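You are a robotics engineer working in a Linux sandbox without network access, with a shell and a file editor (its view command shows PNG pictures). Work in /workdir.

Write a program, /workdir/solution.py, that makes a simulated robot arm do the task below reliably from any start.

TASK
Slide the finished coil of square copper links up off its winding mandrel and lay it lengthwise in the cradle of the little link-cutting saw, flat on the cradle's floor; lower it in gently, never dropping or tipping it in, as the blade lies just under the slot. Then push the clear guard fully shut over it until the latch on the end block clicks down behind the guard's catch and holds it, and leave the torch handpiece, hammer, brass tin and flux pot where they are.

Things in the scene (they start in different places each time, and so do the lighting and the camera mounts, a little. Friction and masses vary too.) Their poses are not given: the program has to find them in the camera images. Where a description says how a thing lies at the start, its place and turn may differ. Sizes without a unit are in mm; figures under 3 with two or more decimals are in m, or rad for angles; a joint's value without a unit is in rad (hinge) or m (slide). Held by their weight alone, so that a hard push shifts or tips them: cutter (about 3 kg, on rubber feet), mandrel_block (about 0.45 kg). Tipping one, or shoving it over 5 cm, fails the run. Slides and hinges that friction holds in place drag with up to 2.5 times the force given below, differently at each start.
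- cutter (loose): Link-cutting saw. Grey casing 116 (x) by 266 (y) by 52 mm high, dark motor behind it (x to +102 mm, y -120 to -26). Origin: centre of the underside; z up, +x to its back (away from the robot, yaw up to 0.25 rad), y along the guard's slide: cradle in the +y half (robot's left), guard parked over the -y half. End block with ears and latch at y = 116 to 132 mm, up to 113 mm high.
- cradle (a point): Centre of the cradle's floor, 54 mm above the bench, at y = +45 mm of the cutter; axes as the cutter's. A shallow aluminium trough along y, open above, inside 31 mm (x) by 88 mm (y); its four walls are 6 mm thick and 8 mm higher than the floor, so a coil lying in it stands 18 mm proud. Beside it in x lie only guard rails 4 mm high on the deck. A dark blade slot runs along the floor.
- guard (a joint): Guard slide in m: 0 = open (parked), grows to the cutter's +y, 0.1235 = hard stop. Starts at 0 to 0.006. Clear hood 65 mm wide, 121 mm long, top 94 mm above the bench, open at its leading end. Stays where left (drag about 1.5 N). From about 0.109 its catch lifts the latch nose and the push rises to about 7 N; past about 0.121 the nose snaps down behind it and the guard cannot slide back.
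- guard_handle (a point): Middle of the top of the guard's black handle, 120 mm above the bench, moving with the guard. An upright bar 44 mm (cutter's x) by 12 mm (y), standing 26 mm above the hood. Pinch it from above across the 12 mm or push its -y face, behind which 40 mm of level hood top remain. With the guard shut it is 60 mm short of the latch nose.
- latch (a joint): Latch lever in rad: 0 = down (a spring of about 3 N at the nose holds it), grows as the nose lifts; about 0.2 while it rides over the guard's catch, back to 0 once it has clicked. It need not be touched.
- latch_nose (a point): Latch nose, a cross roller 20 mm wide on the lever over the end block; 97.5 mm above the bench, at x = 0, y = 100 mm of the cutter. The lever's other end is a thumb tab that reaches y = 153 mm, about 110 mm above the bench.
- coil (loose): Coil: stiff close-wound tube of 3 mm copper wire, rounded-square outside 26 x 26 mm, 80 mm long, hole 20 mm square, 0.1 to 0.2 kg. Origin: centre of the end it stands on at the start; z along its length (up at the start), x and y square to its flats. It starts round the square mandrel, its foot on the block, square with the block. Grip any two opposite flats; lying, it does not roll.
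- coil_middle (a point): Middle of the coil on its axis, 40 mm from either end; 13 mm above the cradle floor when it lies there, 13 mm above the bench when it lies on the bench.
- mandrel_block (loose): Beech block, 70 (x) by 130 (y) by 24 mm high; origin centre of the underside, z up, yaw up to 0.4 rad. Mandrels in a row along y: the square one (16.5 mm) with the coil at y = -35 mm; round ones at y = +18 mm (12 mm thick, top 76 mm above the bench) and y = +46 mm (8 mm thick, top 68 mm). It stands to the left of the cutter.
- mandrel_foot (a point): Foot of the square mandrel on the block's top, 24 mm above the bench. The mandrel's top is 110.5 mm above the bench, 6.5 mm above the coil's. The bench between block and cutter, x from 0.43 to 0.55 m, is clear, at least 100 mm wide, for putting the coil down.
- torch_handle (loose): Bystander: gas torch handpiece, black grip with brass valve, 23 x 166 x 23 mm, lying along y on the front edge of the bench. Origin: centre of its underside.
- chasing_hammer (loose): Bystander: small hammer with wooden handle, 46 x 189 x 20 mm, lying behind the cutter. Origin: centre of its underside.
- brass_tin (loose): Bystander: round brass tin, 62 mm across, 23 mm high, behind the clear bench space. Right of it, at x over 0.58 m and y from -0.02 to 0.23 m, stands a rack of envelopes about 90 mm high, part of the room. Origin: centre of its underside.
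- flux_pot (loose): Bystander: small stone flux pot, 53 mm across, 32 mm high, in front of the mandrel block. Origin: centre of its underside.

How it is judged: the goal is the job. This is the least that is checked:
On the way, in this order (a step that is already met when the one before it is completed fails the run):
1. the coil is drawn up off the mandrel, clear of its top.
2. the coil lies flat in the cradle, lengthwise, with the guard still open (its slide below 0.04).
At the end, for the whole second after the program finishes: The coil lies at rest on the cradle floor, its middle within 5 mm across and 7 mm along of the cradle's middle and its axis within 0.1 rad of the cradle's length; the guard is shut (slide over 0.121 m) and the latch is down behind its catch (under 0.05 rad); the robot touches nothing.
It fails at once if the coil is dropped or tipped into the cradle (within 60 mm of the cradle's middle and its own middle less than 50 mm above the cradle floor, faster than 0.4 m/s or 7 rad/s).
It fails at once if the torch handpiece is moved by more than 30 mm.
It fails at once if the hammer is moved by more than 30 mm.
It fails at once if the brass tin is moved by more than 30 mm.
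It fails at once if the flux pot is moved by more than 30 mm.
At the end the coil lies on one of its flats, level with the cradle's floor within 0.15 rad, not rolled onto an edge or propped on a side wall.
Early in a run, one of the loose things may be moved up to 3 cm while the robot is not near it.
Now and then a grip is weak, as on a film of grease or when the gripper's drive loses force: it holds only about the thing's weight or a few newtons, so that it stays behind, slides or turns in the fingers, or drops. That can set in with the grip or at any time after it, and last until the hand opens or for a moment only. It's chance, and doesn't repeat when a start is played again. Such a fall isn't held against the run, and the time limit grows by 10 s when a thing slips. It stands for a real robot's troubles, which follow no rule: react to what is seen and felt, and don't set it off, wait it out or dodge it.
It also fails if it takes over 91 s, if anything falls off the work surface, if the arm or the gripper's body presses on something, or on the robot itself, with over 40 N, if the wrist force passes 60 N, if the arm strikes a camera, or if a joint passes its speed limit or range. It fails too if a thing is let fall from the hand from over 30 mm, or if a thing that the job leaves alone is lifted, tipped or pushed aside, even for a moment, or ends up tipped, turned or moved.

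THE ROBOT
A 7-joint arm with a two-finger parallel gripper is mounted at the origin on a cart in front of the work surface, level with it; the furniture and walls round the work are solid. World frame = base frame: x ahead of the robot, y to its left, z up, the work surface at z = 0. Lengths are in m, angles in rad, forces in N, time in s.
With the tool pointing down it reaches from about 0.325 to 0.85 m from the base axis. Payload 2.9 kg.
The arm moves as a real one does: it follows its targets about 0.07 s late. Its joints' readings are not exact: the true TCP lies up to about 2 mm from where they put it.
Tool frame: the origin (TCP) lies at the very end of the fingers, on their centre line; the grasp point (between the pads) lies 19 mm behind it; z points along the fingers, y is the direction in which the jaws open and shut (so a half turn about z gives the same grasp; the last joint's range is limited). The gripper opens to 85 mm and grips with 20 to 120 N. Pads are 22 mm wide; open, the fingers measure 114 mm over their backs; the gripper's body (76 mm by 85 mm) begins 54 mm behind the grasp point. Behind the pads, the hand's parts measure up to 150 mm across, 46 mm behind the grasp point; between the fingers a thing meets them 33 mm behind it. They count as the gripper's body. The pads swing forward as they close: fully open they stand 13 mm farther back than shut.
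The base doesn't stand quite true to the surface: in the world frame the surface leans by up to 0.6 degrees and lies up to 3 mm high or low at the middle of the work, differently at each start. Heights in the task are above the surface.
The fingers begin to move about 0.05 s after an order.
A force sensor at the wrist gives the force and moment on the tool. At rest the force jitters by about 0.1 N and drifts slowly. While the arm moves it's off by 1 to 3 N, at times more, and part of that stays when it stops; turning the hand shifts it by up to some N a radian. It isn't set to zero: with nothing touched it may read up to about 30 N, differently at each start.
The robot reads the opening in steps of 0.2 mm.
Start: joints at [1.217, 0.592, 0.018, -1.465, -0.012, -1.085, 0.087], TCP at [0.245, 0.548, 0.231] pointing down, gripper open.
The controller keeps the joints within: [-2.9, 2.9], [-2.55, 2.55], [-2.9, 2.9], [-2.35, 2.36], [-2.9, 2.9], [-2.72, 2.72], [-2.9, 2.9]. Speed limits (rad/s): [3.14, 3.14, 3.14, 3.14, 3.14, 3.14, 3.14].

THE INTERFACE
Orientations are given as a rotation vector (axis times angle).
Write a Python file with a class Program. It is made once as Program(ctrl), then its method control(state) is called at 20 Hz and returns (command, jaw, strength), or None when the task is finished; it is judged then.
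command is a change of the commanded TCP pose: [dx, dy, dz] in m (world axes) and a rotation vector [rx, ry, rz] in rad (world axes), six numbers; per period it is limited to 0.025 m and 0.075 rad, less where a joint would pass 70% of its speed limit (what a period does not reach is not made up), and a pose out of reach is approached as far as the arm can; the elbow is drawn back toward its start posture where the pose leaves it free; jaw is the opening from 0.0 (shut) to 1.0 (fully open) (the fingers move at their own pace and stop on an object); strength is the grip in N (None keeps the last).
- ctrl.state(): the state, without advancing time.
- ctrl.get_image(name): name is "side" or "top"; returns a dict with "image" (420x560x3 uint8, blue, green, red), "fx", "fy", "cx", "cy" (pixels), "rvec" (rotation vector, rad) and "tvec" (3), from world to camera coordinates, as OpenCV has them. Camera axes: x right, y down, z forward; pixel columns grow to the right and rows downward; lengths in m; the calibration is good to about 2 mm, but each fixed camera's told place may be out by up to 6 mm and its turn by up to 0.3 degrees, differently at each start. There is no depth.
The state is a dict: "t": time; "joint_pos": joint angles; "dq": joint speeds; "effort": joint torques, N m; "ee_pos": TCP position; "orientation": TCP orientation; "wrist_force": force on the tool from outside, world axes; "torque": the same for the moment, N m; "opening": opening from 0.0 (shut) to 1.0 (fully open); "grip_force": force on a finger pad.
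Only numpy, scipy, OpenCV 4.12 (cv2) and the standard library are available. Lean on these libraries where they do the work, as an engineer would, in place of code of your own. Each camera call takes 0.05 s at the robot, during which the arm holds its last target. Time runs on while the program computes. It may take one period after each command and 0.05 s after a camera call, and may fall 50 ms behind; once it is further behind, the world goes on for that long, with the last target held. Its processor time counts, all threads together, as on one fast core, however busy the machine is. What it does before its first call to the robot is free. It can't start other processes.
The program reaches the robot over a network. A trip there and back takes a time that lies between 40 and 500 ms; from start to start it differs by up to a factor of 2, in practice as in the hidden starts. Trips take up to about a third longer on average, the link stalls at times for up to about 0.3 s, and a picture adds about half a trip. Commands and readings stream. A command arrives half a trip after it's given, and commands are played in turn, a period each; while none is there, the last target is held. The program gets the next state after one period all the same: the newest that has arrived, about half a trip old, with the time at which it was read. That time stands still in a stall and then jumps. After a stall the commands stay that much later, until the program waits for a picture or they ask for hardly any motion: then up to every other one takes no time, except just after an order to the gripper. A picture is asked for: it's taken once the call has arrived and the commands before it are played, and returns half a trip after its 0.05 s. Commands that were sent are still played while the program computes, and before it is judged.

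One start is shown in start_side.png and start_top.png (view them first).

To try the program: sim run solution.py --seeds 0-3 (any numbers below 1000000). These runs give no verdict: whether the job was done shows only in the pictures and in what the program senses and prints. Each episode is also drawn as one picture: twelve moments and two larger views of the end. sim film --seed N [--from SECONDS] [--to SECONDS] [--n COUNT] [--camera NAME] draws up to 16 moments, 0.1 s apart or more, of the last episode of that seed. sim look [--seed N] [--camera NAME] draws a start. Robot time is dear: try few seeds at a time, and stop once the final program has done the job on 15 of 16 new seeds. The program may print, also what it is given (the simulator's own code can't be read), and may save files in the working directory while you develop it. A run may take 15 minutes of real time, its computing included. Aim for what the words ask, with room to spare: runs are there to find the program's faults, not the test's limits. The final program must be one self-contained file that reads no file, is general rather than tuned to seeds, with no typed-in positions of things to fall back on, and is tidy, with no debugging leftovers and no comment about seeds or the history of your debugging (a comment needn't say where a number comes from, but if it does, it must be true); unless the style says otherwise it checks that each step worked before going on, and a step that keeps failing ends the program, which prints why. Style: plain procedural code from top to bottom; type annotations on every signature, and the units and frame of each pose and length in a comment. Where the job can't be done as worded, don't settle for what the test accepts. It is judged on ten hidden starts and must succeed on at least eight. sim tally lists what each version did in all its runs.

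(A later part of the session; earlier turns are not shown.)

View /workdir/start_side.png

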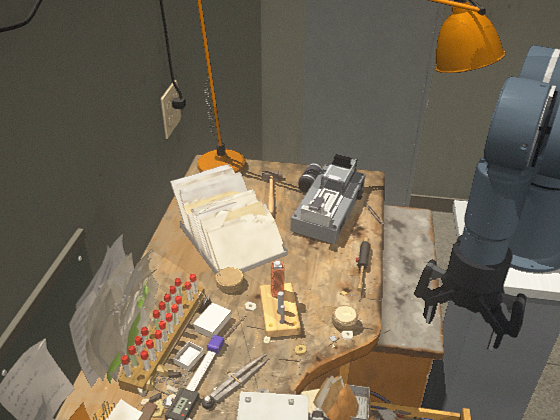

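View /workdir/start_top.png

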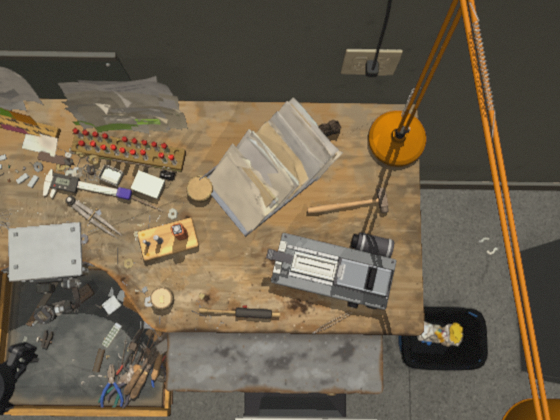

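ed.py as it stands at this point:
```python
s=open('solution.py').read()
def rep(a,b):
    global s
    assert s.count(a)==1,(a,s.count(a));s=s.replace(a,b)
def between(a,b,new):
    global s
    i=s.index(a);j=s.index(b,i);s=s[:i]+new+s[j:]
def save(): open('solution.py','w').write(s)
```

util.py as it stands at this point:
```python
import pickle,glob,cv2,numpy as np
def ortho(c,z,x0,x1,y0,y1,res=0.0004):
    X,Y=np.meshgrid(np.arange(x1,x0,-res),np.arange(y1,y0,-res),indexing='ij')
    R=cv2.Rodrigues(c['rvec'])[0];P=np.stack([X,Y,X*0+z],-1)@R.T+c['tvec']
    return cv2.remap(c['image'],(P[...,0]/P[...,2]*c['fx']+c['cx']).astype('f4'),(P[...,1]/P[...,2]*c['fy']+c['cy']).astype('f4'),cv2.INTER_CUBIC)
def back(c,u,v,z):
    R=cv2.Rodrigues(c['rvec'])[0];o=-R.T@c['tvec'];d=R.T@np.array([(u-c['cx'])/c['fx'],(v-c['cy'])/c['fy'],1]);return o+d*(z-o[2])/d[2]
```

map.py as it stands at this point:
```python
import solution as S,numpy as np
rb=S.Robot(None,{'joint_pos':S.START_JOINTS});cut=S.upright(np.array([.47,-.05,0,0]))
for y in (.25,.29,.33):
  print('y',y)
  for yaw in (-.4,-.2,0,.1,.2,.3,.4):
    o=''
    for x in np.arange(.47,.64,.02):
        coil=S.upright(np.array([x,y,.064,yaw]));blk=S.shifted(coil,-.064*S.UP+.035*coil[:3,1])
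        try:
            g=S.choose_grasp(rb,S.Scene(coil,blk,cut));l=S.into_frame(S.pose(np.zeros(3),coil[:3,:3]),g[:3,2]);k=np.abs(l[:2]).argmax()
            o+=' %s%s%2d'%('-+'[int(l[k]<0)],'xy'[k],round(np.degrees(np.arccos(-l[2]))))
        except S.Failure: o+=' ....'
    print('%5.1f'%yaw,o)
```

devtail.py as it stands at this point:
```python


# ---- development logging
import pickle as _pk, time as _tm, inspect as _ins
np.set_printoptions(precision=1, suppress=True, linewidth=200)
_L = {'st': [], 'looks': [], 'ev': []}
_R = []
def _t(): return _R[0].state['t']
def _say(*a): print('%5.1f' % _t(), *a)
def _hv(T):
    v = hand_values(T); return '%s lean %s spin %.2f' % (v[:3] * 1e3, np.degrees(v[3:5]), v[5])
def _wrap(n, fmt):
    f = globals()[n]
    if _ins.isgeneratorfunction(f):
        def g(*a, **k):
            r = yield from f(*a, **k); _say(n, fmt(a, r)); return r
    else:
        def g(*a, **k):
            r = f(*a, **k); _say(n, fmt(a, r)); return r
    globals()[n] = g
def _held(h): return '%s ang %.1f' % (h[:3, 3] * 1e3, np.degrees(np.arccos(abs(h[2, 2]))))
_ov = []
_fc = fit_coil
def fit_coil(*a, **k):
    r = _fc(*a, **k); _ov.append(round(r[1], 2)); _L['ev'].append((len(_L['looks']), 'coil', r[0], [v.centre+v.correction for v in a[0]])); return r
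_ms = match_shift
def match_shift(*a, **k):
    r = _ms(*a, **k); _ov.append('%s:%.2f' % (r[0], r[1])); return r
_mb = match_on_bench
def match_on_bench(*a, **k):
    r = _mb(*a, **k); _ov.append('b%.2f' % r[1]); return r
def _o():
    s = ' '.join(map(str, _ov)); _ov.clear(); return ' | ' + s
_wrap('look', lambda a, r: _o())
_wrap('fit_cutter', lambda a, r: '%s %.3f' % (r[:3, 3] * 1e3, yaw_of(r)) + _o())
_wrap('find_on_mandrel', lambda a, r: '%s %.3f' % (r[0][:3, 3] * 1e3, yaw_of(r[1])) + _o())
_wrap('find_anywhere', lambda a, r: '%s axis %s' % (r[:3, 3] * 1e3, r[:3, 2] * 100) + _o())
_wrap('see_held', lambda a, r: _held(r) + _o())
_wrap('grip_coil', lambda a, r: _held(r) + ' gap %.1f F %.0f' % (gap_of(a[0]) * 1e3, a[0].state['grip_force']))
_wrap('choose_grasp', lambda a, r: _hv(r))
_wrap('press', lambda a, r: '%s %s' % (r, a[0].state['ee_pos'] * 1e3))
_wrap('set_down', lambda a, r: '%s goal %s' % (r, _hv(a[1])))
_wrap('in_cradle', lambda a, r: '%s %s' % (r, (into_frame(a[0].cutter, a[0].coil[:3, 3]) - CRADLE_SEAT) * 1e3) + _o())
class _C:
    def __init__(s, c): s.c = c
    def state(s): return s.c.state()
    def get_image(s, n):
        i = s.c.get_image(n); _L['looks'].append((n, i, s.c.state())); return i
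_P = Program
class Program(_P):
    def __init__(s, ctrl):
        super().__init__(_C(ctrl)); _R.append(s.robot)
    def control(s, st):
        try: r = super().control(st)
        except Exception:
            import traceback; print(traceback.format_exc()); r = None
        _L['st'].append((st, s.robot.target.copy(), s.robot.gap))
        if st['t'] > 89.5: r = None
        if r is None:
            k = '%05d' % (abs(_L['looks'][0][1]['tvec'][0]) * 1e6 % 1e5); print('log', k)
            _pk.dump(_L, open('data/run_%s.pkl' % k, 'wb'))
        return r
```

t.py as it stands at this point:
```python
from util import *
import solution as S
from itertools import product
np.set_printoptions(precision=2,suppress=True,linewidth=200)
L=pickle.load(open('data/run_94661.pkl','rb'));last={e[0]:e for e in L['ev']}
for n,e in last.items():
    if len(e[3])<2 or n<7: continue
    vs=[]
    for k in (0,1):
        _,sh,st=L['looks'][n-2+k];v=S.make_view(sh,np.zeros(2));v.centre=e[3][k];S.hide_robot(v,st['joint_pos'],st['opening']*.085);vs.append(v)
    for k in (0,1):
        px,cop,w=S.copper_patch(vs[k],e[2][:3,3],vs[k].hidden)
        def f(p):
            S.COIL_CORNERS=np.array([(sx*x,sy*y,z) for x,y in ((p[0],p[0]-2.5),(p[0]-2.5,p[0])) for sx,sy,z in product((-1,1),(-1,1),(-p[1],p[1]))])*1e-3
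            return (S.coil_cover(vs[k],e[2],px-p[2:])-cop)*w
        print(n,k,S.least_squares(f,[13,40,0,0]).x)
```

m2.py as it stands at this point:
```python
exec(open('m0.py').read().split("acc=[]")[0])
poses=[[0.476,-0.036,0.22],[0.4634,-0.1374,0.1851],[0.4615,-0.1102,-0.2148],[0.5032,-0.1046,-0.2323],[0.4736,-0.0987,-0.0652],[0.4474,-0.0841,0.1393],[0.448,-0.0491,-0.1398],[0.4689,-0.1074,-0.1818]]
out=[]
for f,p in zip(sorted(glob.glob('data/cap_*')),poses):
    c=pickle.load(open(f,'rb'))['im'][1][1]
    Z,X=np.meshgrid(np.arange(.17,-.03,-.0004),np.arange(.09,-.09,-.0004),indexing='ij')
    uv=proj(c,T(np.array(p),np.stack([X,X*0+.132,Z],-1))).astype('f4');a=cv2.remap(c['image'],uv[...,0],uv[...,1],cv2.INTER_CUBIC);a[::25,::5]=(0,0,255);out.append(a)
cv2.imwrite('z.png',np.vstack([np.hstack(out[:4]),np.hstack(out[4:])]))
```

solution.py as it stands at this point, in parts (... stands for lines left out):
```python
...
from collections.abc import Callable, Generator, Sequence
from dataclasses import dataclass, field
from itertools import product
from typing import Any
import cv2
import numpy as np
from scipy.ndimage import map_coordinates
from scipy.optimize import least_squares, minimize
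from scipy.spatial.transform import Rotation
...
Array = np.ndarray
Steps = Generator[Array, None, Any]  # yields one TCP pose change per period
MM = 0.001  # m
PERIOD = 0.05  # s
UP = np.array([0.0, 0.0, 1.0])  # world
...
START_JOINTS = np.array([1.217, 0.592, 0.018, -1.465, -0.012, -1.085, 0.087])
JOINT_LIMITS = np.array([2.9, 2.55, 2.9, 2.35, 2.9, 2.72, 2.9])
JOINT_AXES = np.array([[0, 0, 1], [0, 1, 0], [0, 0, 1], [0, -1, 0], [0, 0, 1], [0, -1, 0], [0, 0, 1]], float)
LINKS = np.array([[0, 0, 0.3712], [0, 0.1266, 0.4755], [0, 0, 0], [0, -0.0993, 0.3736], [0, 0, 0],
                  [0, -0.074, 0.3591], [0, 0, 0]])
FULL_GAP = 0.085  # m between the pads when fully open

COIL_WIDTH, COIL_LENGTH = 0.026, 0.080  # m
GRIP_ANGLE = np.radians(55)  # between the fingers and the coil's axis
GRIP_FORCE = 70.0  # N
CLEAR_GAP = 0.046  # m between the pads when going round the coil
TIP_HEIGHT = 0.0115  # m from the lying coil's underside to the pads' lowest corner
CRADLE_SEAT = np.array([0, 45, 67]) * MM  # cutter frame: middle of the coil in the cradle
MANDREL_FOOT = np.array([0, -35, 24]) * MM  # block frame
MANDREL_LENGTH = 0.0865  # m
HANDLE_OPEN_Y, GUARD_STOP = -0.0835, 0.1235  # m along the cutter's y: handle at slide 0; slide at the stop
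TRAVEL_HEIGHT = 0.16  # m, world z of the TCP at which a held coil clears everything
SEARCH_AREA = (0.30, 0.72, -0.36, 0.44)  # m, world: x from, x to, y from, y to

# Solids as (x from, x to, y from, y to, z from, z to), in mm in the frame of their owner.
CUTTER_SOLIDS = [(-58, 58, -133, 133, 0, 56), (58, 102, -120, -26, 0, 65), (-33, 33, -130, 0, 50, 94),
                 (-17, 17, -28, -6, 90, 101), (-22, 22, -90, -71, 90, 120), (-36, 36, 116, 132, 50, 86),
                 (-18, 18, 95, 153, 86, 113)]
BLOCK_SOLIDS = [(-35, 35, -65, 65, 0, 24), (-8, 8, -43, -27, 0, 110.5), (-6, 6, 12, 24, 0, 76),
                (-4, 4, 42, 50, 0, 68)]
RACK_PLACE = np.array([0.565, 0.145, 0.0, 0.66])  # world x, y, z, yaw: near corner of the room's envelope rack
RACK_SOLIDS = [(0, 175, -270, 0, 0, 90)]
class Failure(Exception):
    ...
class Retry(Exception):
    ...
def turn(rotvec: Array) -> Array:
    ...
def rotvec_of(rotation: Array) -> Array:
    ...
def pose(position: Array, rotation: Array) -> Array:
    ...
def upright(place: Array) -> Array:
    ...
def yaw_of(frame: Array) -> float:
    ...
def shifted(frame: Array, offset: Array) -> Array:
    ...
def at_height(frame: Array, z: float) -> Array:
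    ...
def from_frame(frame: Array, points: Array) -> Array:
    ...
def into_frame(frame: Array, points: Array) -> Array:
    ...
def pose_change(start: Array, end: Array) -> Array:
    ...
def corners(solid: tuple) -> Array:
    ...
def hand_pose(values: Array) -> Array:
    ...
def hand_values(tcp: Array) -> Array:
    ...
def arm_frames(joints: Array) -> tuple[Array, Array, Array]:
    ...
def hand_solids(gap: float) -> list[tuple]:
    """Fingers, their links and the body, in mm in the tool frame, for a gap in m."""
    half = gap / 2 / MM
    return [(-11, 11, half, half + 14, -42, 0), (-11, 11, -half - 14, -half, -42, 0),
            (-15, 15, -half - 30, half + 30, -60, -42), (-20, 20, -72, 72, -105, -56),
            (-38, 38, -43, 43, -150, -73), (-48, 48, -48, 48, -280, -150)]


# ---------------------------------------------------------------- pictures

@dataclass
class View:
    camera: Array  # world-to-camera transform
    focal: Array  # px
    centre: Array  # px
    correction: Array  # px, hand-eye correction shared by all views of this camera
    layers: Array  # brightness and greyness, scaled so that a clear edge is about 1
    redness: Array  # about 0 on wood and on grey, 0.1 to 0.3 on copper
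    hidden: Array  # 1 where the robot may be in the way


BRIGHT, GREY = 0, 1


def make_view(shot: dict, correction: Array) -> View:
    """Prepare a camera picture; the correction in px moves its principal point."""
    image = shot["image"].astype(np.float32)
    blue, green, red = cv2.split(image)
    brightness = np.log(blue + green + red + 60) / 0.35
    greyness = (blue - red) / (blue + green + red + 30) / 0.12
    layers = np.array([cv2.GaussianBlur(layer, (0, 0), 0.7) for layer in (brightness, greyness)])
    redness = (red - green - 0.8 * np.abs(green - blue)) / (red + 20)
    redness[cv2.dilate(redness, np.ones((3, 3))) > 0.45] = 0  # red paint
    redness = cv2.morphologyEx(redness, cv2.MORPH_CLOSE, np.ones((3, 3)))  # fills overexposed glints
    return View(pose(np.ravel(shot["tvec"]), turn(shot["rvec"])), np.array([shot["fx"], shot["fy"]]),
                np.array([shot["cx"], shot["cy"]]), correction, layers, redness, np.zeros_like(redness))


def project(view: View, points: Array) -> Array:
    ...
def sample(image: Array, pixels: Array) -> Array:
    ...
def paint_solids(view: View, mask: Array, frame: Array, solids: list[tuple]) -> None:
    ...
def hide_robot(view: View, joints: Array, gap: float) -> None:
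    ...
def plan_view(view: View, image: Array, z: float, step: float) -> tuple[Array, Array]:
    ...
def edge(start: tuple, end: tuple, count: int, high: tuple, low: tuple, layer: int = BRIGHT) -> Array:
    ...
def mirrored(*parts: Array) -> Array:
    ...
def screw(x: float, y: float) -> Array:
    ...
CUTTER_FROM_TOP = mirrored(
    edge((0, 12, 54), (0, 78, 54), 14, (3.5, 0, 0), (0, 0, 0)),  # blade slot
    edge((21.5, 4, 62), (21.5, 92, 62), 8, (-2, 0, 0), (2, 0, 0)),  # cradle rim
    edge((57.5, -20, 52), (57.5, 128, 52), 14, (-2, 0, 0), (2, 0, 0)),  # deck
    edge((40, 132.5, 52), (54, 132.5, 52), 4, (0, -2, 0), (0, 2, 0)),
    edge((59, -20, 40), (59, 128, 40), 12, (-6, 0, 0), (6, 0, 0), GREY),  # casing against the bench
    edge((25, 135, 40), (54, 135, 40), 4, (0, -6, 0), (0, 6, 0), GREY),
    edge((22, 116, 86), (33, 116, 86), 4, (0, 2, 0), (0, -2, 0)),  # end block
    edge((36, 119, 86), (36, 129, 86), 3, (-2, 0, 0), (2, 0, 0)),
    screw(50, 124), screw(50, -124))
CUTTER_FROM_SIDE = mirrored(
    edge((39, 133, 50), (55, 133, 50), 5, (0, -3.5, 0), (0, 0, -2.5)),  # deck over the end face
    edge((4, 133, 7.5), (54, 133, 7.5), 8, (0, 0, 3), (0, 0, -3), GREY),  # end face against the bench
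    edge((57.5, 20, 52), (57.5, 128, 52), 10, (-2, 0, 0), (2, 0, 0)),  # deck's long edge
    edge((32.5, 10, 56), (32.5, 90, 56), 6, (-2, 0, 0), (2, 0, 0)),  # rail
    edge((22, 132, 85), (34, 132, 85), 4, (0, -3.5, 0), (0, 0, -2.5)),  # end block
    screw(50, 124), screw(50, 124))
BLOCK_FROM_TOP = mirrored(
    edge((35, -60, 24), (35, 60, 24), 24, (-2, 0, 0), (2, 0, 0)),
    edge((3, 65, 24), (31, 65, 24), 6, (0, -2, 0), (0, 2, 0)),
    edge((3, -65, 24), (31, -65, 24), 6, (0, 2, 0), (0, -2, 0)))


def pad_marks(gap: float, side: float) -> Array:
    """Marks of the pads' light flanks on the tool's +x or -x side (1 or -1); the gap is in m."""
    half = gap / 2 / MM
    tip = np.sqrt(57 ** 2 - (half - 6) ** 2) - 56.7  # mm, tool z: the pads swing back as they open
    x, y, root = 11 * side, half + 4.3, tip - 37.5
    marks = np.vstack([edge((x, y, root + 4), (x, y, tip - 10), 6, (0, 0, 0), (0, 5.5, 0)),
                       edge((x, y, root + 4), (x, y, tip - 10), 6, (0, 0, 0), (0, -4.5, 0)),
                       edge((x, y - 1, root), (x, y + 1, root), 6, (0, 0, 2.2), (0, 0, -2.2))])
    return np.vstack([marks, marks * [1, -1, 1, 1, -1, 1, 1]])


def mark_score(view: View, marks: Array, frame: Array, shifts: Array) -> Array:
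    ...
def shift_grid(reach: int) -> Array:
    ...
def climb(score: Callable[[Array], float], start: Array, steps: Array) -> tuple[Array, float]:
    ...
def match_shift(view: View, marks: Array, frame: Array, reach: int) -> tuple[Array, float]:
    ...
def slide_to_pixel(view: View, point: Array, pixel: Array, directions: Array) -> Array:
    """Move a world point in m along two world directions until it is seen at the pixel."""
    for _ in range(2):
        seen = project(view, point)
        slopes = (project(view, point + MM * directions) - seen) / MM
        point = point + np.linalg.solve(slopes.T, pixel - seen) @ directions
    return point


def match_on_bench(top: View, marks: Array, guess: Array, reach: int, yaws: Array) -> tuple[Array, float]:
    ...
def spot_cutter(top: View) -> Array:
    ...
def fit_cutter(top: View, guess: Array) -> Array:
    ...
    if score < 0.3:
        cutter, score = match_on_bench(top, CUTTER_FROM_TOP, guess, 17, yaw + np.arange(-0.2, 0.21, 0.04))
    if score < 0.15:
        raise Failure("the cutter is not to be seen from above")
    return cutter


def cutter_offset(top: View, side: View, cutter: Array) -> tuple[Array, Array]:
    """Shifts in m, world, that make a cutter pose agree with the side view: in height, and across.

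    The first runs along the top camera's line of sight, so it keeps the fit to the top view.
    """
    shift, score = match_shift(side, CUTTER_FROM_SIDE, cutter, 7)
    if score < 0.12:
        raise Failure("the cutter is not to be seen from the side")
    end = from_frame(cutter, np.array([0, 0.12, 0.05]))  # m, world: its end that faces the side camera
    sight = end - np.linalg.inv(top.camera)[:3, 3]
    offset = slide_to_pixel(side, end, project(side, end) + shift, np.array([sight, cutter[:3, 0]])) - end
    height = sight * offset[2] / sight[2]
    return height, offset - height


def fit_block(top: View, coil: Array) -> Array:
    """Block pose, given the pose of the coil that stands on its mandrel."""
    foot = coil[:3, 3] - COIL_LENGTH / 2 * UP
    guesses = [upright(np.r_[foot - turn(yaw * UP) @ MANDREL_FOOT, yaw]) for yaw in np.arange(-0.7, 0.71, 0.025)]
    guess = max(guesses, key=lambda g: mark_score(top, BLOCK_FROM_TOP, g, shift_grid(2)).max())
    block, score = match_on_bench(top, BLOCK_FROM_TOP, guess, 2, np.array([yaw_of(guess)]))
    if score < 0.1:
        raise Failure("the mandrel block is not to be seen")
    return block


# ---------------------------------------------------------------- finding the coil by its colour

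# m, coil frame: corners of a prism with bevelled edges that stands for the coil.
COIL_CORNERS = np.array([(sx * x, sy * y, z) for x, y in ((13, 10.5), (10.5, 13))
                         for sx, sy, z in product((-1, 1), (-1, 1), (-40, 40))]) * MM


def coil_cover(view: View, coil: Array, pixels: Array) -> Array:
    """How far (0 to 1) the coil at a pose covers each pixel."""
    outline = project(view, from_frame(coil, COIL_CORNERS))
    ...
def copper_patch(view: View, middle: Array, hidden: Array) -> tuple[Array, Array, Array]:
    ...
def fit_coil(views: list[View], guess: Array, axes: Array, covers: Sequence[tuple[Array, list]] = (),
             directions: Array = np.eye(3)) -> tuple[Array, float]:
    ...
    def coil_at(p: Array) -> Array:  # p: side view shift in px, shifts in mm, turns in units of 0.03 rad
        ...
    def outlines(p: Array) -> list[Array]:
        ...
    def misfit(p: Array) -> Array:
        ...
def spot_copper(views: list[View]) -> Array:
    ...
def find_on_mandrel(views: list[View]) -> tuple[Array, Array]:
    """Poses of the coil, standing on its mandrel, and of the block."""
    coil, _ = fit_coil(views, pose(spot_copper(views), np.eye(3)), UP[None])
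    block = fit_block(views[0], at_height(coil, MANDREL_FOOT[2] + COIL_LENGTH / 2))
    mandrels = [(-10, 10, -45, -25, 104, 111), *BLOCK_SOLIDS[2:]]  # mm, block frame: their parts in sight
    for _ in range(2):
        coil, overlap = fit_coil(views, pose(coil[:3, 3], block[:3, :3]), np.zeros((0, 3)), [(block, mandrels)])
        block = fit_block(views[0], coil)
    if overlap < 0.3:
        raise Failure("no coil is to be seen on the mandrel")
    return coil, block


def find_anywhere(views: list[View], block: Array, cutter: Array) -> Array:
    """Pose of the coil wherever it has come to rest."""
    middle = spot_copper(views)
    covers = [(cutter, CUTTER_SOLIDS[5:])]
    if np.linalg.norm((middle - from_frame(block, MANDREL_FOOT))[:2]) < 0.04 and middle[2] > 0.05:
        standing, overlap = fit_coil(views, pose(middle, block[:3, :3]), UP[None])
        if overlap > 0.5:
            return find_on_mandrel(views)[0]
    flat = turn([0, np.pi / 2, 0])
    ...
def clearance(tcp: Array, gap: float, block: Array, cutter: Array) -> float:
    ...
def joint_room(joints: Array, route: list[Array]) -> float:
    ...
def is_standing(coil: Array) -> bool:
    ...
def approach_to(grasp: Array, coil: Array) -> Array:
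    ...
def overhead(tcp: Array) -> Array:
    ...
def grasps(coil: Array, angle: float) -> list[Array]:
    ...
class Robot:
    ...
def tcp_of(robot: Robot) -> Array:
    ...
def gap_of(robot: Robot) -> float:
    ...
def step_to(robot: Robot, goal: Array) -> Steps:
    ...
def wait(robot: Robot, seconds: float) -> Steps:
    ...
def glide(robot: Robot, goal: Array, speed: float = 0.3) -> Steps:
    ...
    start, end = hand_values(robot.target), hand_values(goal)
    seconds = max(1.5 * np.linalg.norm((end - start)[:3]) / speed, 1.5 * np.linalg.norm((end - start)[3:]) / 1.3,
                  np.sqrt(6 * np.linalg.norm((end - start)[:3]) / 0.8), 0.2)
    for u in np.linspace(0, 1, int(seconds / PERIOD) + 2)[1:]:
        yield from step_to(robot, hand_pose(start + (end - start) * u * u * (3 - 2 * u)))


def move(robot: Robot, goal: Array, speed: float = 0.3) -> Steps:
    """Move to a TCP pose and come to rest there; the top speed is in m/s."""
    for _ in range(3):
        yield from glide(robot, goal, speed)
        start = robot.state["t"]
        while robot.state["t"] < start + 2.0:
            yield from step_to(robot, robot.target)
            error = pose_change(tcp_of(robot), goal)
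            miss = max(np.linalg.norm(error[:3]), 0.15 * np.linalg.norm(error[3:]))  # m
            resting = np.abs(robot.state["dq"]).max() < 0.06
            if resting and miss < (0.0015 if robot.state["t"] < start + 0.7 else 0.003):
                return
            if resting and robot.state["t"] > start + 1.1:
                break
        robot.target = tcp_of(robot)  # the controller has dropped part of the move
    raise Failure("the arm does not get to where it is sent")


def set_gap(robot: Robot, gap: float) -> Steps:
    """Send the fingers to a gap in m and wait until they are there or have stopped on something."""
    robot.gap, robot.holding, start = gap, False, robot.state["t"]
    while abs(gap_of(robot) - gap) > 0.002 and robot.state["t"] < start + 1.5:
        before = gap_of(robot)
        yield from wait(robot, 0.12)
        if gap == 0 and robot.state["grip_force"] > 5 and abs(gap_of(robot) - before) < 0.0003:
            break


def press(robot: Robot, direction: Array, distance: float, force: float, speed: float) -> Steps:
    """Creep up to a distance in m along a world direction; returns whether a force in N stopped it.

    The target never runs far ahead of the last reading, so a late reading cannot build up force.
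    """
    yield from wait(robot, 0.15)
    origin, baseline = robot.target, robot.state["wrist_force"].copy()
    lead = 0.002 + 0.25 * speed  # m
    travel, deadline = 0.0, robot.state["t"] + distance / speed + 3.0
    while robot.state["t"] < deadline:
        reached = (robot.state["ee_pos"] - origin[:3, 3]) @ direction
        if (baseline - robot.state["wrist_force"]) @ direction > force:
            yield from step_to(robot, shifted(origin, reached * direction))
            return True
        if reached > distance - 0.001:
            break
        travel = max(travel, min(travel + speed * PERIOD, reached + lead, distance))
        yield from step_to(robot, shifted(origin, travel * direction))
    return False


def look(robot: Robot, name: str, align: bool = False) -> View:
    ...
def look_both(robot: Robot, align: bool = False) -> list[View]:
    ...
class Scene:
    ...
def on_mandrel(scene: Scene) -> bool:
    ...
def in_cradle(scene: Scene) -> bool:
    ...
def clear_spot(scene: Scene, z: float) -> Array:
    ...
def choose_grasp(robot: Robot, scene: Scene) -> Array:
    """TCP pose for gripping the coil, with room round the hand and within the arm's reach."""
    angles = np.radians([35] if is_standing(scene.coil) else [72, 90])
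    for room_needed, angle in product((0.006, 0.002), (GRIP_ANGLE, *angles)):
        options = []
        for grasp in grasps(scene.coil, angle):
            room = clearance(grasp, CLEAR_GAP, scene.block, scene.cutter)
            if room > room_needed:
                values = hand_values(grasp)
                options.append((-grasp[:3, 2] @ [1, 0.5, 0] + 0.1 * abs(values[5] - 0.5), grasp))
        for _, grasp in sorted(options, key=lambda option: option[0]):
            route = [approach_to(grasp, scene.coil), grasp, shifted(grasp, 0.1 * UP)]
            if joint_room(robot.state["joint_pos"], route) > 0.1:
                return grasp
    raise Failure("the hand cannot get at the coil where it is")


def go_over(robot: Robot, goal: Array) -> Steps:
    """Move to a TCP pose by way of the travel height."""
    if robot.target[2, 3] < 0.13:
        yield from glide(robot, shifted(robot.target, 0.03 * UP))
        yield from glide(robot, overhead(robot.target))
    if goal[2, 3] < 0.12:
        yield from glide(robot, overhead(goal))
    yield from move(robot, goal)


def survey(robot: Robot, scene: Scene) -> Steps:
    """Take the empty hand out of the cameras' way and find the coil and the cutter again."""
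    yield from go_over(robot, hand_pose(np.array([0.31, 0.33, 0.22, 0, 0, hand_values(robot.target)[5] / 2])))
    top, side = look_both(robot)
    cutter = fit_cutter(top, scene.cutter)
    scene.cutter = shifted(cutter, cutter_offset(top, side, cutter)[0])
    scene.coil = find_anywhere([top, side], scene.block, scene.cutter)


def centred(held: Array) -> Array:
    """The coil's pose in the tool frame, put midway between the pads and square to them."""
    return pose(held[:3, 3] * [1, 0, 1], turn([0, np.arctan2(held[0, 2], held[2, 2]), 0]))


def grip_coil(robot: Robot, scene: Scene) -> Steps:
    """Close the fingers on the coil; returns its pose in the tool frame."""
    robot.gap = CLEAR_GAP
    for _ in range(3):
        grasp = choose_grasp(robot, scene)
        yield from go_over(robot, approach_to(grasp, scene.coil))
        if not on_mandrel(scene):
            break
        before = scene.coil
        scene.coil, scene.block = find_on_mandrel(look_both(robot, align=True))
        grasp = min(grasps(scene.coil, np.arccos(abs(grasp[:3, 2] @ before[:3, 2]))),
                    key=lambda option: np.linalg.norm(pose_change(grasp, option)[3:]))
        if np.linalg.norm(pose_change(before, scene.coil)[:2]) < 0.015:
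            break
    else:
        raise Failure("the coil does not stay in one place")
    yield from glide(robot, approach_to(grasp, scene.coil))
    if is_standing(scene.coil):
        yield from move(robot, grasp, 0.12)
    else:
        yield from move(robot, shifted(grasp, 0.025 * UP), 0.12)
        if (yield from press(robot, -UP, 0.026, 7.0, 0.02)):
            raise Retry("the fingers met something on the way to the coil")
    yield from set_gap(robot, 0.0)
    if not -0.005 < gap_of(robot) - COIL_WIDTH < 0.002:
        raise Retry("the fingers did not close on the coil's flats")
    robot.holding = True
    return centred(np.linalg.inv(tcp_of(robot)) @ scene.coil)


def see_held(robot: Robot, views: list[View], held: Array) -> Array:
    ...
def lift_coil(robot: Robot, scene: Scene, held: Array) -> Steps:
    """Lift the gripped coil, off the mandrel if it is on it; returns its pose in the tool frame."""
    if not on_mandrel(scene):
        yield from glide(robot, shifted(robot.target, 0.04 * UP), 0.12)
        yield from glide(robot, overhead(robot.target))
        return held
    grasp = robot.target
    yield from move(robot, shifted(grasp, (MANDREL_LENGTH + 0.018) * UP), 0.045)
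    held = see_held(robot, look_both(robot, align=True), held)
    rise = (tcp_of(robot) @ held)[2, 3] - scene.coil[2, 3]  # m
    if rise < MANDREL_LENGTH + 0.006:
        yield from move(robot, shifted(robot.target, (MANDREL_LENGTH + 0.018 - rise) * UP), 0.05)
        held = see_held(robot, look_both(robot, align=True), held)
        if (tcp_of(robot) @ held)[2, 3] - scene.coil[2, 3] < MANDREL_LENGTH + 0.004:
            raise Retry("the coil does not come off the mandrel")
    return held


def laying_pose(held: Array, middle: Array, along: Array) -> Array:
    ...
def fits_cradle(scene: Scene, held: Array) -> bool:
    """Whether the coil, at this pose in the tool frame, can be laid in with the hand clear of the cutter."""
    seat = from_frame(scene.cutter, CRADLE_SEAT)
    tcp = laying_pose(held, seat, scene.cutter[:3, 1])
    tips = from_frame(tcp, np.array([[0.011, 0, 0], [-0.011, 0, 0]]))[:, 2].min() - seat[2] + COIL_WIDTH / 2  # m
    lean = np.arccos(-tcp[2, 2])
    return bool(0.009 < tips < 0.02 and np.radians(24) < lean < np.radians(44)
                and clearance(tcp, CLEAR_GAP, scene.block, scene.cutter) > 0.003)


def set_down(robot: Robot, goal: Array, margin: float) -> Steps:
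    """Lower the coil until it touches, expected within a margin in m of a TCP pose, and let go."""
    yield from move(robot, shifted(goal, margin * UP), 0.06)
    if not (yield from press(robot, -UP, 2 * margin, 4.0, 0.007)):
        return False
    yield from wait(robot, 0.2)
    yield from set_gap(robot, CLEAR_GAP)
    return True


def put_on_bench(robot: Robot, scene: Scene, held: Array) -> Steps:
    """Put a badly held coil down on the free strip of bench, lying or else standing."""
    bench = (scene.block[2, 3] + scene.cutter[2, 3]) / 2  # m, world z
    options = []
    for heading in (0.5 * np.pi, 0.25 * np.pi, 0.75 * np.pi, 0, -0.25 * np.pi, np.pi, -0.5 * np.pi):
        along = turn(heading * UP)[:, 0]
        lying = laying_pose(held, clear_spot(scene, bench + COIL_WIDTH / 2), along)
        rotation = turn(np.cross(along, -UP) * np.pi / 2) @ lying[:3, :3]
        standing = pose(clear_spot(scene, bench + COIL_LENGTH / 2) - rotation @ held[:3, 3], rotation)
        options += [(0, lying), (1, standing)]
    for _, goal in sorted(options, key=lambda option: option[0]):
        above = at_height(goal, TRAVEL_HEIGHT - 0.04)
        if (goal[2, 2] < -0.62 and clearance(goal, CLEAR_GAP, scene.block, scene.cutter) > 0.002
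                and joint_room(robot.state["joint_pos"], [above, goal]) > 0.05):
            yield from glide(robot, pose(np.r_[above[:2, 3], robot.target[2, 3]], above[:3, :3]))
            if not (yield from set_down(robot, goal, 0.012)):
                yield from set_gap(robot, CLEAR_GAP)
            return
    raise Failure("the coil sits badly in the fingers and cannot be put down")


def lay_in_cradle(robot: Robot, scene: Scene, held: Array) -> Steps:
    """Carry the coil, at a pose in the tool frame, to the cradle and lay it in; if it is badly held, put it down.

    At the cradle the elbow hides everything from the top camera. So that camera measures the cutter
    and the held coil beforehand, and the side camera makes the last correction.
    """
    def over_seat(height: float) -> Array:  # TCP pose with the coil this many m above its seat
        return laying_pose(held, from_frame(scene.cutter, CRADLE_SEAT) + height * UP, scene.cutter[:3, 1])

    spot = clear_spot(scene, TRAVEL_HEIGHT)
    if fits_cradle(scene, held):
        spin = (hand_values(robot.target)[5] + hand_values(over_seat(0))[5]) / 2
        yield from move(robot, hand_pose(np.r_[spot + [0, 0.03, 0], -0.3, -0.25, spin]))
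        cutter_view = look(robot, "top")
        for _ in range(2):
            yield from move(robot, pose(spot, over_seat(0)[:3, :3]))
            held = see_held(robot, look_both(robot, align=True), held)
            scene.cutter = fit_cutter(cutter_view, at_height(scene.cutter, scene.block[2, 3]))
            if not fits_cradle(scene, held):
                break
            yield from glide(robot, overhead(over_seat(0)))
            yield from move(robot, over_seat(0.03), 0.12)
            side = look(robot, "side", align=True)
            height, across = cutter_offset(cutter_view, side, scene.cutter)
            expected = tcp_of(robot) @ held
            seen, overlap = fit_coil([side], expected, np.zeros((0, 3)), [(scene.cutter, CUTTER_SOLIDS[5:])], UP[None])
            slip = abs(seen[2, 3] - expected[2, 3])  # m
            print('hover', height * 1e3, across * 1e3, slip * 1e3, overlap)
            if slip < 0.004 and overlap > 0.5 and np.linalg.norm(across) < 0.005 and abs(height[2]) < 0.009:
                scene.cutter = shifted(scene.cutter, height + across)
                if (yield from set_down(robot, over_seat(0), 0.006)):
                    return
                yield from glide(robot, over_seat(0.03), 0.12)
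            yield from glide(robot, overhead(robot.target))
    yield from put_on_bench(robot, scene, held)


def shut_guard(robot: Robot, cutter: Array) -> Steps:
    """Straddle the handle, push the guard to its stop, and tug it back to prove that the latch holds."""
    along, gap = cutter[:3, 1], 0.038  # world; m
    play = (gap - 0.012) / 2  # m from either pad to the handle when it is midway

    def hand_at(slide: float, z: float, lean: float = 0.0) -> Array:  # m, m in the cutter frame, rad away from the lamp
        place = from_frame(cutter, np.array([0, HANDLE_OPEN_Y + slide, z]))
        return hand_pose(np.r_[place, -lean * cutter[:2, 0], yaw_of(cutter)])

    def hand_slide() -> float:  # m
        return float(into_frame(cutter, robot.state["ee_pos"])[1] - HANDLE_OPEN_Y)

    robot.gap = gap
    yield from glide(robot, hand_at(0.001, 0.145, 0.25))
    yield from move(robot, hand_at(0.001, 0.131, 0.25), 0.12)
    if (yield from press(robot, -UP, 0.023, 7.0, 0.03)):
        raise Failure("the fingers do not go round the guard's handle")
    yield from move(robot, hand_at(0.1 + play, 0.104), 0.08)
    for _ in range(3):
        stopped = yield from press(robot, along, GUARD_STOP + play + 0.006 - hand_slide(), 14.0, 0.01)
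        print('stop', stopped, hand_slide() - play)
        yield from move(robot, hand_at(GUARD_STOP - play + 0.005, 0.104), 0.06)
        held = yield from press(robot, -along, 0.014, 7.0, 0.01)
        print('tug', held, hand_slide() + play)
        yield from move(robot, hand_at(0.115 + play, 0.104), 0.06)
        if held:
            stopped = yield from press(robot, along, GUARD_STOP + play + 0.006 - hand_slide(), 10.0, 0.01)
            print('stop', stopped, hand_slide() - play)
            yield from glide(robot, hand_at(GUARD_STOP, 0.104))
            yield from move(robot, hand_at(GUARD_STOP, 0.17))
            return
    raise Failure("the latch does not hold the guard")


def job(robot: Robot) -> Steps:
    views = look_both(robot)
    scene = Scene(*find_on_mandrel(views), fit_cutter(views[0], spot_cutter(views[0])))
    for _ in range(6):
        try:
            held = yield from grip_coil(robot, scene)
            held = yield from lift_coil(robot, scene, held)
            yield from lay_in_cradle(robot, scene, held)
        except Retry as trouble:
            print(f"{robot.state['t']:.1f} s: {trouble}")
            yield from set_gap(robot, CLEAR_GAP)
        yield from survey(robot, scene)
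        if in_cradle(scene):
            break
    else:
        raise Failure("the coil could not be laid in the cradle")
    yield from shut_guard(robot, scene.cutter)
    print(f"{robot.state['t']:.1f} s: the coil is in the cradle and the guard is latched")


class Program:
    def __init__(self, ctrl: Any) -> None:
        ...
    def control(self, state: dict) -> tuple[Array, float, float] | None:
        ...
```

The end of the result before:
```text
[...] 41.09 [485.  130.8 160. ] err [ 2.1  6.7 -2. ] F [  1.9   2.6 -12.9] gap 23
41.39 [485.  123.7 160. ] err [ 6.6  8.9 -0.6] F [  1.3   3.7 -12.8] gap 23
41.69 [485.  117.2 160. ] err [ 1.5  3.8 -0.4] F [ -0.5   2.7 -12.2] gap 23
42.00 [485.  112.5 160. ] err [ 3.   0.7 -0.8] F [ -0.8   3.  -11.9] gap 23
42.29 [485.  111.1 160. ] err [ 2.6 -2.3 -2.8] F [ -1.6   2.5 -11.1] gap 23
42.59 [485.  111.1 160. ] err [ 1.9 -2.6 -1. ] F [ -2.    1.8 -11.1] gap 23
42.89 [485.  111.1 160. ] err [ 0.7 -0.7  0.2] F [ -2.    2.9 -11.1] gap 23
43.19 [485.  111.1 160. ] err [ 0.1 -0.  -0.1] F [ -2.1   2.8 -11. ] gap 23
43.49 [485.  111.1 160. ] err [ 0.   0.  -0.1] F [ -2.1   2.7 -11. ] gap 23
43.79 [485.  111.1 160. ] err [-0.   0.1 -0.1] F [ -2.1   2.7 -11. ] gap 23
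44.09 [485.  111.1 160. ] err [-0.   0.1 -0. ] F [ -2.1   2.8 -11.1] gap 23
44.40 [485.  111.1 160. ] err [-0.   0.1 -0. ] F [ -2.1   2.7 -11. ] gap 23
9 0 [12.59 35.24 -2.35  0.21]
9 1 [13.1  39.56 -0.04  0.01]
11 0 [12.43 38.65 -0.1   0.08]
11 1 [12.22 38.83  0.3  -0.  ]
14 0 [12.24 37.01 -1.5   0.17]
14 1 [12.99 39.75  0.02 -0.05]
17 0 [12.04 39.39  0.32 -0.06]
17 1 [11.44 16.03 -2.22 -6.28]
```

```bash
cd /workdir; python3 - <<'E'
from ed import *
rep("((13, 10.5), (10.5, 13))","((12.5, 10), (10, 12.5))");rep("(-40, 40))]) * MM","(-39, 39))]) * MM")
rep("corners of a prism with bevelled edges that stands for the coil.","corners of a bevelled prism with the coil's outline, which the round wire makes a little slim.")
rep("TIP_HEIGHT = 0.0115","TIP_HEIGHT = 0.013")
rep("0.009 < tips < 0.02","0.0085 < tips < 0.02")
rep("BRIGHT, GREY = 0, 1","BRIGHT, GREY, LIGHT = 0, 1, 2")
rep("# brightness and greyness, scaled","# log brightness, greyness and plain brightness, scaled")
rep("for layer in (brightness, greyness)]","for layer in (brightness, greyness, (blue + green + red) / 200)]")
rep("(0, 0, 2.2), (0, 0, -2.2))","(0, 0, 2.2), (0, 0, -2.2), LIGHT)");rep("tip - 37.5","tip - 37")
rep("\n\n\ndef pad_marks",'''
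HANDLE_FROM_TOP = mirrored(  # with the handle at the origin
    edge((2, -6, 120), (18, -6, 120), 5, (0, -2, 0), (0, 2, 0), LIGHT),
    edge((2, 6, 94), (18, 6, 94), 5, (0, 2, 0), (0, -2, 0), LIGHT))


def pad_marks''')
rep("def fit_block(",'''def guard_slide(top: View, cutter: Array) -> float:
    """The guard's slide in m, from where its handle is seen."""
    slides = np.arange(-0.005, 0.135, 0.00025)
    handles = from_frame(cutter, np.c_[0 * slides, HANDLE_OPEN_Y + slides, 0 * slides + 0.107])
    shifts = project(top, handles) - project(top, from_frame(cutter, 0.107 * UP))
    scores = mark_score(top, HANDLE_FROM_TOP, cutter, shifts)
    if scores.max() < 0.15:
        raise Failure("the guard's handle is not to be seen")
    return float(slides[scores.argmax()])


def fit_block(''')
between("def move(","def set_gap",'''def move(robot: Robot, goal: Array, speed: float = 0.3) -> Steps:
    """Move to a TCP pose and come to rest there; the top speed is in m/s."""
    for _ in range(3):
        yield from glide(robot, goal, speed)
        start = away = robot.state["t"]  # s; away: when the hand was last seen off its goal
        while robot.state["t"] < start + 1.4:
            yield from step_to(robot, robot.target)
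            error, now = pose_change(tcp_of(robot), goal), robot.state["t"]
            miss = max(np.linalg.norm(error[:3]), 0.15 * np.linalg.norm(error[3:]))  # m
            if miss > (0.0015 if now < start + 0.8 else 0.004):
                away = now
            elif now > away + 0.17:
                return
        robot.target = tcp_of(robot)  # the controller has dropped part of the move
    raise Failure("the arm does not get to where it is sent")


''')
between("def press(","def look(",'''def creep(robot: Robot, direction: Array, distance: float, speed: float, stop: Callable[[list], bool]) -> Steps:
    """Creep up to a distance in m along a world direction; returns whether stop ended the move.

    Stop gets the resisting forces so far in N. The target never runs far ahead of the last
    reading, so a late reading cannot build up force.
    """
    origin, baseline, forces = robot.target, robot.state["wrist_force"].copy(), []
    lead = 0.003 + 0.25 * speed  # m
    travel, deadline = 0.0, robot.state["t"] + distance / speed + 3.0
    while robot.state["t"] < deadline:
        reached = (robot.state["ee_pos"] - origin[:3, 3]) @ direction
        forces.append((baseline - robot.state["wrist_force"]) @ direction)
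        if stop(forces):
            yield from step_to(robot, shifted(origin, reached * direction))
            return True
        if reached > distance - 0.0015:
            break
        travel = max(travel, min(travel + speed * PERIOD, reached + lead, distance))
        yield from step_to(robot, shifted(origin, travel * direction))
    return False


def press(robot: Robot, direction: Array, distance: float, speed: float, force: float) -> Steps:
    """Creep up to a distance in m along a world direction; returns whether a force in N stopped it."""
    return (yield from creep(robot, direction, distance, speed, lambda forces: forces[-1] > force))


''')
rep("    cutter: Array\n\n","    cutter: Array\n    cutter_view: View | None = None  # a clear top view of it, taken since the job got under way\n\n")
between("    angles = np.radians([35]","        for _, grasp in sorted",'''    def effort(grasp: Array) -> float:
        laid = laying_pose(np.linalg.inv(grasp) @ scene.coil, grasp[:3, 3], scene.cutter[:3, 1])
        spins = [hand_values(tcp)[5] for tcp in (robot.target, grasp, laid)]
        return 0.1 * np.abs(np.diff(spins)).sum() - grasp[:3, 2] @ heading

    heading, steeper = ([2, 1, 0], [45, 35]) if is_standing(scene.coil) else ([0.3, 1, 0], [72, 90])  # world; degrees
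    for room_needed, angle in product((0.006, 0.002), (GRIP_ANGLE, *np.radians(steeper))):
        options = [grasp for grasp in grasps(scene.coil, angle)
                   if clearance(grasp, CLEAR_GAP, scene.block, scene.cutter) > room_needed]
''')
rep("        for _, grasp in sorted(options, key=lambda option: option[0]):\n            route","        for grasp in sorted(options, key=effort):\n            route")
between("def go_over","def centred",'''def go_over(robot: Robot, goal: Array) -> Steps:
    """Send a move to a TCP pose by way of the travel height."""
    if robot.target[2, 3] < 0.13:
        yield from glide(robot, shifted(robot.target, 0.03 * UP))
        yield from glide(robot, overhead(robot.target))
    if goal[2, 3] < 0.12:
        yield from glide(robot, overhead(goal), 0.4)
    yield from glide(robot, goal, 0.4)


def survey(robot: Robot, scene: Scene) -> Steps:
    """Take the empty hand out of the cameras' way and find the cutter again; returns both views."""
    yield from go_over(robot, hand_pose(np.array([0.31, 0.33, 0.22, 0, 0, hand_values(robot.target)[5] / 2])))
    top, side = look_both(robot)
    cutter = fit_cutter(top, scene.cutter)
    scene.cutter, scene.cutter_view = shifted(cutter, cutter_offset(top, side, cutter)[0]), top
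    return [top, side]


''')
rep("""        before = scene.coil
""","""        yield from move(robot, robot.target)
        before = scene.coil
""")
between("    yield from glide(robot, approach_to(grasp, scene.coil))","    yield from set_gap(robot, 0.0)",'''    if is_standing(scene.coil):
        yield from glide(robot, approach_to(grasp, scene.coil))
        yield from move(robot, grasp, 0.12)
    else:
        yield from move(robot, shifted(grasp, 0.028 * UP), 0.12)
        if (yield from press(robot, -UP, 0.028, 0.025, 7.0)):
            raise Retry("the fingers met something on the way to the coil")
''')
rep("""    yield from move(robot, shifted(grasp, (MANDREL_LENGTH + 0.018) * UP), 0.045)
""","""    if (yield from press(robot, UP, 0.012, 0.01, 25.0)):  # a slow start, so that joint friction does not swerve the hand
        raise Retry("the coil sticks on the mandrel")
    yield from move(robot, shifted(grasp, (MANDREL_LENGTH + 0.018) * UP), 0.06)
""")
between("def set_down","def lay_in_cradle",'''def touch_down(robot: Robot, goal: Array, margin: float) -> Steps:
    """Lower the coil gently over a TCP pose, at most a margin in m past it.

    Returns how many m above that pose it touched, or None if it did not.
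    """
    yield from glide(robot, at_height(goal, robot.target[2, 3]))
    if not (yield from press(robot, -UP, robot.target[2, 3] - goal[2, 3] + margin, 0.012, 5.0)):
        return None
    return float(robot.target[2, 3] - goal[2, 3])


def put_on_bench(robot: Robot, scene: Scene, held: Array) -> Steps:
    """Put a badly held coil down on the free strip of bench, lying or else standing."""
    bench = scene.block[2, 3]  # m, world z
    for stand, heading, aside in product((0, 1), np.radians([90, 60, 120, 30, 0, -45, 180, -90]), (0.0, 0.03)):
        along = turn(heading * UP)[:, 0]
        middle = clear_spot(scene, bench + (COIL_LENGTH if stand else COIL_WIDTH) / 2) + [0, aside, 0]
        rotation = turn(stand * np.pi / 2 * np.cross(along, -UP)) @ laying_pose(held, middle, along)[:3, :3]
        goal = pose(middle - rotation @ held[:3, 3], rotation)
        above = at_height(goal, robot.target[2, 3])
        beside_block = (into_frame(scene.block, from_frame(goal @ held, COIL_CORNERS))[:, 1] < -0.08).all()
        if (goal[2, 2] < -0.5 and beside_block and clearance(goal, CLEAR_GAP, scene.block, scene.cutter) > 0.003
                and joint_room(robot.state["joint_pos"], [above, goal]) > 0.05):
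            yield from glide(robot, above)
            yield from move(robot, shifted(goal, 0.014 * UP), 0.2)
            if (yield from touch_down(robot, goal, 0.015)) is None:
                raise Failure("the coil does not touch the bench")
            return
    raise Failure("the coil sits badly in the fingers and cannot be put down")


def seat_coil(robot: Robot, goal: Array, cutter: Array) -> Steps:
    """Lower the coil onto the cradle's floor, a little to one side if it lands on a wall; returns whether it is in."""
    for aside in ((0, 0), (0, -3), (0, 3), (2.5, 0), (-2.5, 0)):  # mm, cutter frame
        height = yield from touch_down(robot, shifted(goal, cutter[:3, :2] @ aside * MM), 0.008)
        if height is None:
            return False
        if height < 0.004:
            return True
        yield from move(robot, shifted(robot.target, 0.008 * UP))
    return False


''')
between("        spin = (hand_values(robot.target)[5]","        for _ in range(2):\n            yield from move(robot, pose(spot",'''        if scene.cutter_view is None:
            spin = (hand_values(robot.target)[5] + hand_values(over_seat(0))[5]) / 2
            yield from glide(robot, hand_pose(np.r_[spot + [0, 0.03, 0], -0.3, -0.1, spin]))
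            scene.cutter_view = look(robot, "top")
''')
rep("fit_cutter(cutter_view,","fit_cutter(scene.cutter_view,");rep("cutter_offset(cutter_view,","cutter_offset(scene.cutter_view,")
rep("""                if (yield from set_down(robot, over_seat(0), 0.006)):""","""                if (yield from seat_coil(robot, over_seat(0), scene.cutter)):""")
between("def shut_guard","def job(",'''def latch_clicked(forces: list[float]) -> bool:
    """Whether the push in N has built up over the latch's nose and fallen away again."""
    return max(forces) > 2.5 and forces[-1] < max(forces) - 4.0


def push_guard(robot: Robot, cutter: Array, slide: float) -> Steps:
    """Straddle the handle, at this slide in m, and push the guard past the latch's click to its stop."""
    def hand_at(slide: float, z: float, lean: float) -> Array:  # m; m, cutter frame; rad, away from the lamp
        place = from_frame(cutter, np.array([0, HANDLE_OPEN_Y + slide, z]))
        return hand_pose(np.r_[place, -lean * cutter[:2, 0], yaw_of(cutter)])

    robot.gap = 0.038
    play = (robot.gap - 0.012) / 2  # m from either pad to the handle when it is midway
    lean = 0.25 if slide < 0.06 else 0.0
    yield from glide(robot, hand_at(slide - 0.002, 0.155, lean), 0.4)
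    yield from move(robot, hand_at(slide - 0.002, 0.132, lean), 0.12)
    if (yield from press(robot, -UP, 0.022, 0.03, 7.0)):
        raise Failure("the fingers do not go round the guard's handle")
    yield from move(robot, hand_at(min(slide + 0.1, 0.102) + play, 0.109, 0.0), 0.1)
    slope = (cutter[:3, 1] - 0.15 * UP) / np.hypot(1, 0.15)  # slightly down, to keep the cutter on its feet
    yield from creep(robot, slope, 0.032, 0.01, lambda forces: latch_clicked(forces) or forces[-1] > 14.0)
    yield from wait(robot, 0.2)
    yield from press(robot, slope, 0.006, 0.008, 5.0)
    yield from glide(robot, shifted(robot.target, -play * cutter[:3, 1]))


''')
between("            yield from set_gap(robot, CLEAR_GAP)\n        yield from survey","    print(f\"{robot.state['t']:.1f} s: the coil is in",'''        yield from set_gap(robot, CLEAR_GAP)
        views = yield from survey(robot, scene)
        scene.coil = find_anywhere(views, scene.block, scene.cutter)
        if in_cradle(scene):
            break
    else:
        raise Failure("the coil could not be laid in the cradle")
    slide = guard_slide(views[0], scene.cutter)
    for _ in range(3):
        yield from push_guard(robot, scene.cutter, slide)
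        views = yield from survey(robot, scene)
        slide = guard_slide(views[0], scene.cutter)
        if slide > GUARD_LATCHED:
            break
    else:
        raise Failure("the guard does not latch")
''')
rep("HANDLE_OPEN_Y, GUARD_STOP = -0.0835, 0.1235  # m along the cutter's y: handle at slide 0; slide at the stop","HANDLE_OPEN_Y = -0.0835  # m, cutter frame: the handle at slide 0\nGUARD_LATCHED = 0.121  # m of slide, past which the latch is down behind the catch")
save()
s=open('devtail.py').read()
s=s.replace("_wrap('press',","_wrap('guard_slide', lambda a, r: '%.1f' % (r * 1e3))\n_wrap('creep',").replace("_wrap('set_down', lambda a, r: '%s goal %s' % (r, _hv(a[1])))","_wrap('touch_down', lambda a, r: '%s goal %s' % (r and round(r * 1e3, 1), _hv(a[1])))").replace("_wrap('look', lambda a, r: _o())\n","")
open('devtail.py','w').write(s)
E
cat > t.py <<'E'
from util import *
import solution as S
np.set_printoptions(precision=1,suppress=True,linewidth=200)
L=pickle.load(open('data/run_94661.pkl','rb'))
for n,sh,st in L['looks'][:8]:
    if n=='top':
        v=S.make_view(sh,np.zeros(2));S.hide_robot(v,st['joint_pos'],.03);print(st['t'],S.fit_cutter(v,S.upright(np.array([.465,-.138,0,.186])))[:3,3]*1e3)
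for f in sorted(glob.glob('data/cap_*')):
    d=pickle.load(open(f,'rb'));v=S.make_view(d['im'][0][1],np.zeros(2));print('%.1f'%(1e3*S.guard_slide(v,S.fit_cutter(v,S.spot_cutter(v)))),end=' ')
E
python3 t.py; python3 map.py
```

```text
0.1583 [ 465.4 -138.     0. ]
4.5583 [ 468.1 -154.9    0. ]
10.85 [ 468.1 -154.8    0. ]
15.6833 [ 468.1 -154.9    0. ]
y 0.25
 -0.4  -x55 -x55 -x55 -x55 -x55 -x55 -x55 -x55 -x55
 -0.2  -x55 -x55 -x55 -x55 -x55 -x55 -x55 -x55 -x55
  0.0  -x55 -x55 -x55 -x55 -x55 -x55 -x55 -x55 -x55
  0.1  +x55 +x55 -x45 -x45 -x55 -x55 -x55 -x55 -x55
  0.2  +x55 +x55 -y45 +x45 -x45 -x45 -x55 -x55 -x45
  0.3  +x55 -y45 -y45 +x45 -x35 -x35 -x45 -x45 +y35
  0.4  +x55 -y45 -y45 +x45 -x35 -x35 -x35 +y35 +y35
y 0.29
 -0.4  -x55 -x55 -x55 -x55 -x55 -x55 -x55 -x55 -x55
 -0.2  -x55 -x55 -x55 -x55 -x55 -x55 -x55 -x55 -x55
  0.0  -x55 -x55 -x55 -x55 -x55 -x55 -x55 -x55 -x55
  0.1  -x55 -x55 -x55 -x55 -x55 -x55 -x55 -x55 -x55
  0.2  -y55 -y55 -y55 -x55 -x55 -x55 -x55 -x55 -x55
  0.3  -y55 -y55 -y55 -y55 -x45 -x45 -x55 -x55 -x55
  0.4  -y55 -y55 -y55 -y55 -y45 -x45 -x45 -x55 -x55
y 0.33
 -0.4  -x55 -x55 -x55 -x55 -x55 -x55 -x55 -x55 -x55
 -0.2  -x55 -x55 -x55 -x55 -x55 -x55 -x55 -x55 -x55
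  0.0  -x55 -x55 -x55 -x55 -x55 -x55 -x55 -x55 -x55
  0.1  -x55 -x55 -x55 -x55 -x55 -x55 -x55 -x55 -x55
  0.2  -x55 -x55 -x55 -x55 -x55 -x55 -x55 -x55 -x55
  0.3  -y55 -y55 -y55 -x55 -x55 -x55 -x55 -x55 -x55
  0.4  -y55 -y55 -y55 -y55 -y55 -x55 -x55 -x55 -x55
Traceback (most recent call last):
  File "/workdir/t.py", line 7, in <module>
    v=S.make_view(sh,np.zeros(2));S.hide_robot(v,st['joint_pos'],.03);print(st['t'],S.fit_cutter(v,S.upright(np.array([.465,-.138,0,.186])))[:3,3]*1e3)
                                                                                    ~~~~~~~~~~~~^^^^^^^^^^^^^^^^^^^^^^^^^^^^^^^^^^^^^^^^^^^^
  File "/workdir/solution.py", line 352, in fit_cutter
    raise Failure("the cutter is not to be seen from above")
solution.Failure: the cutter is not to be seen from above
```

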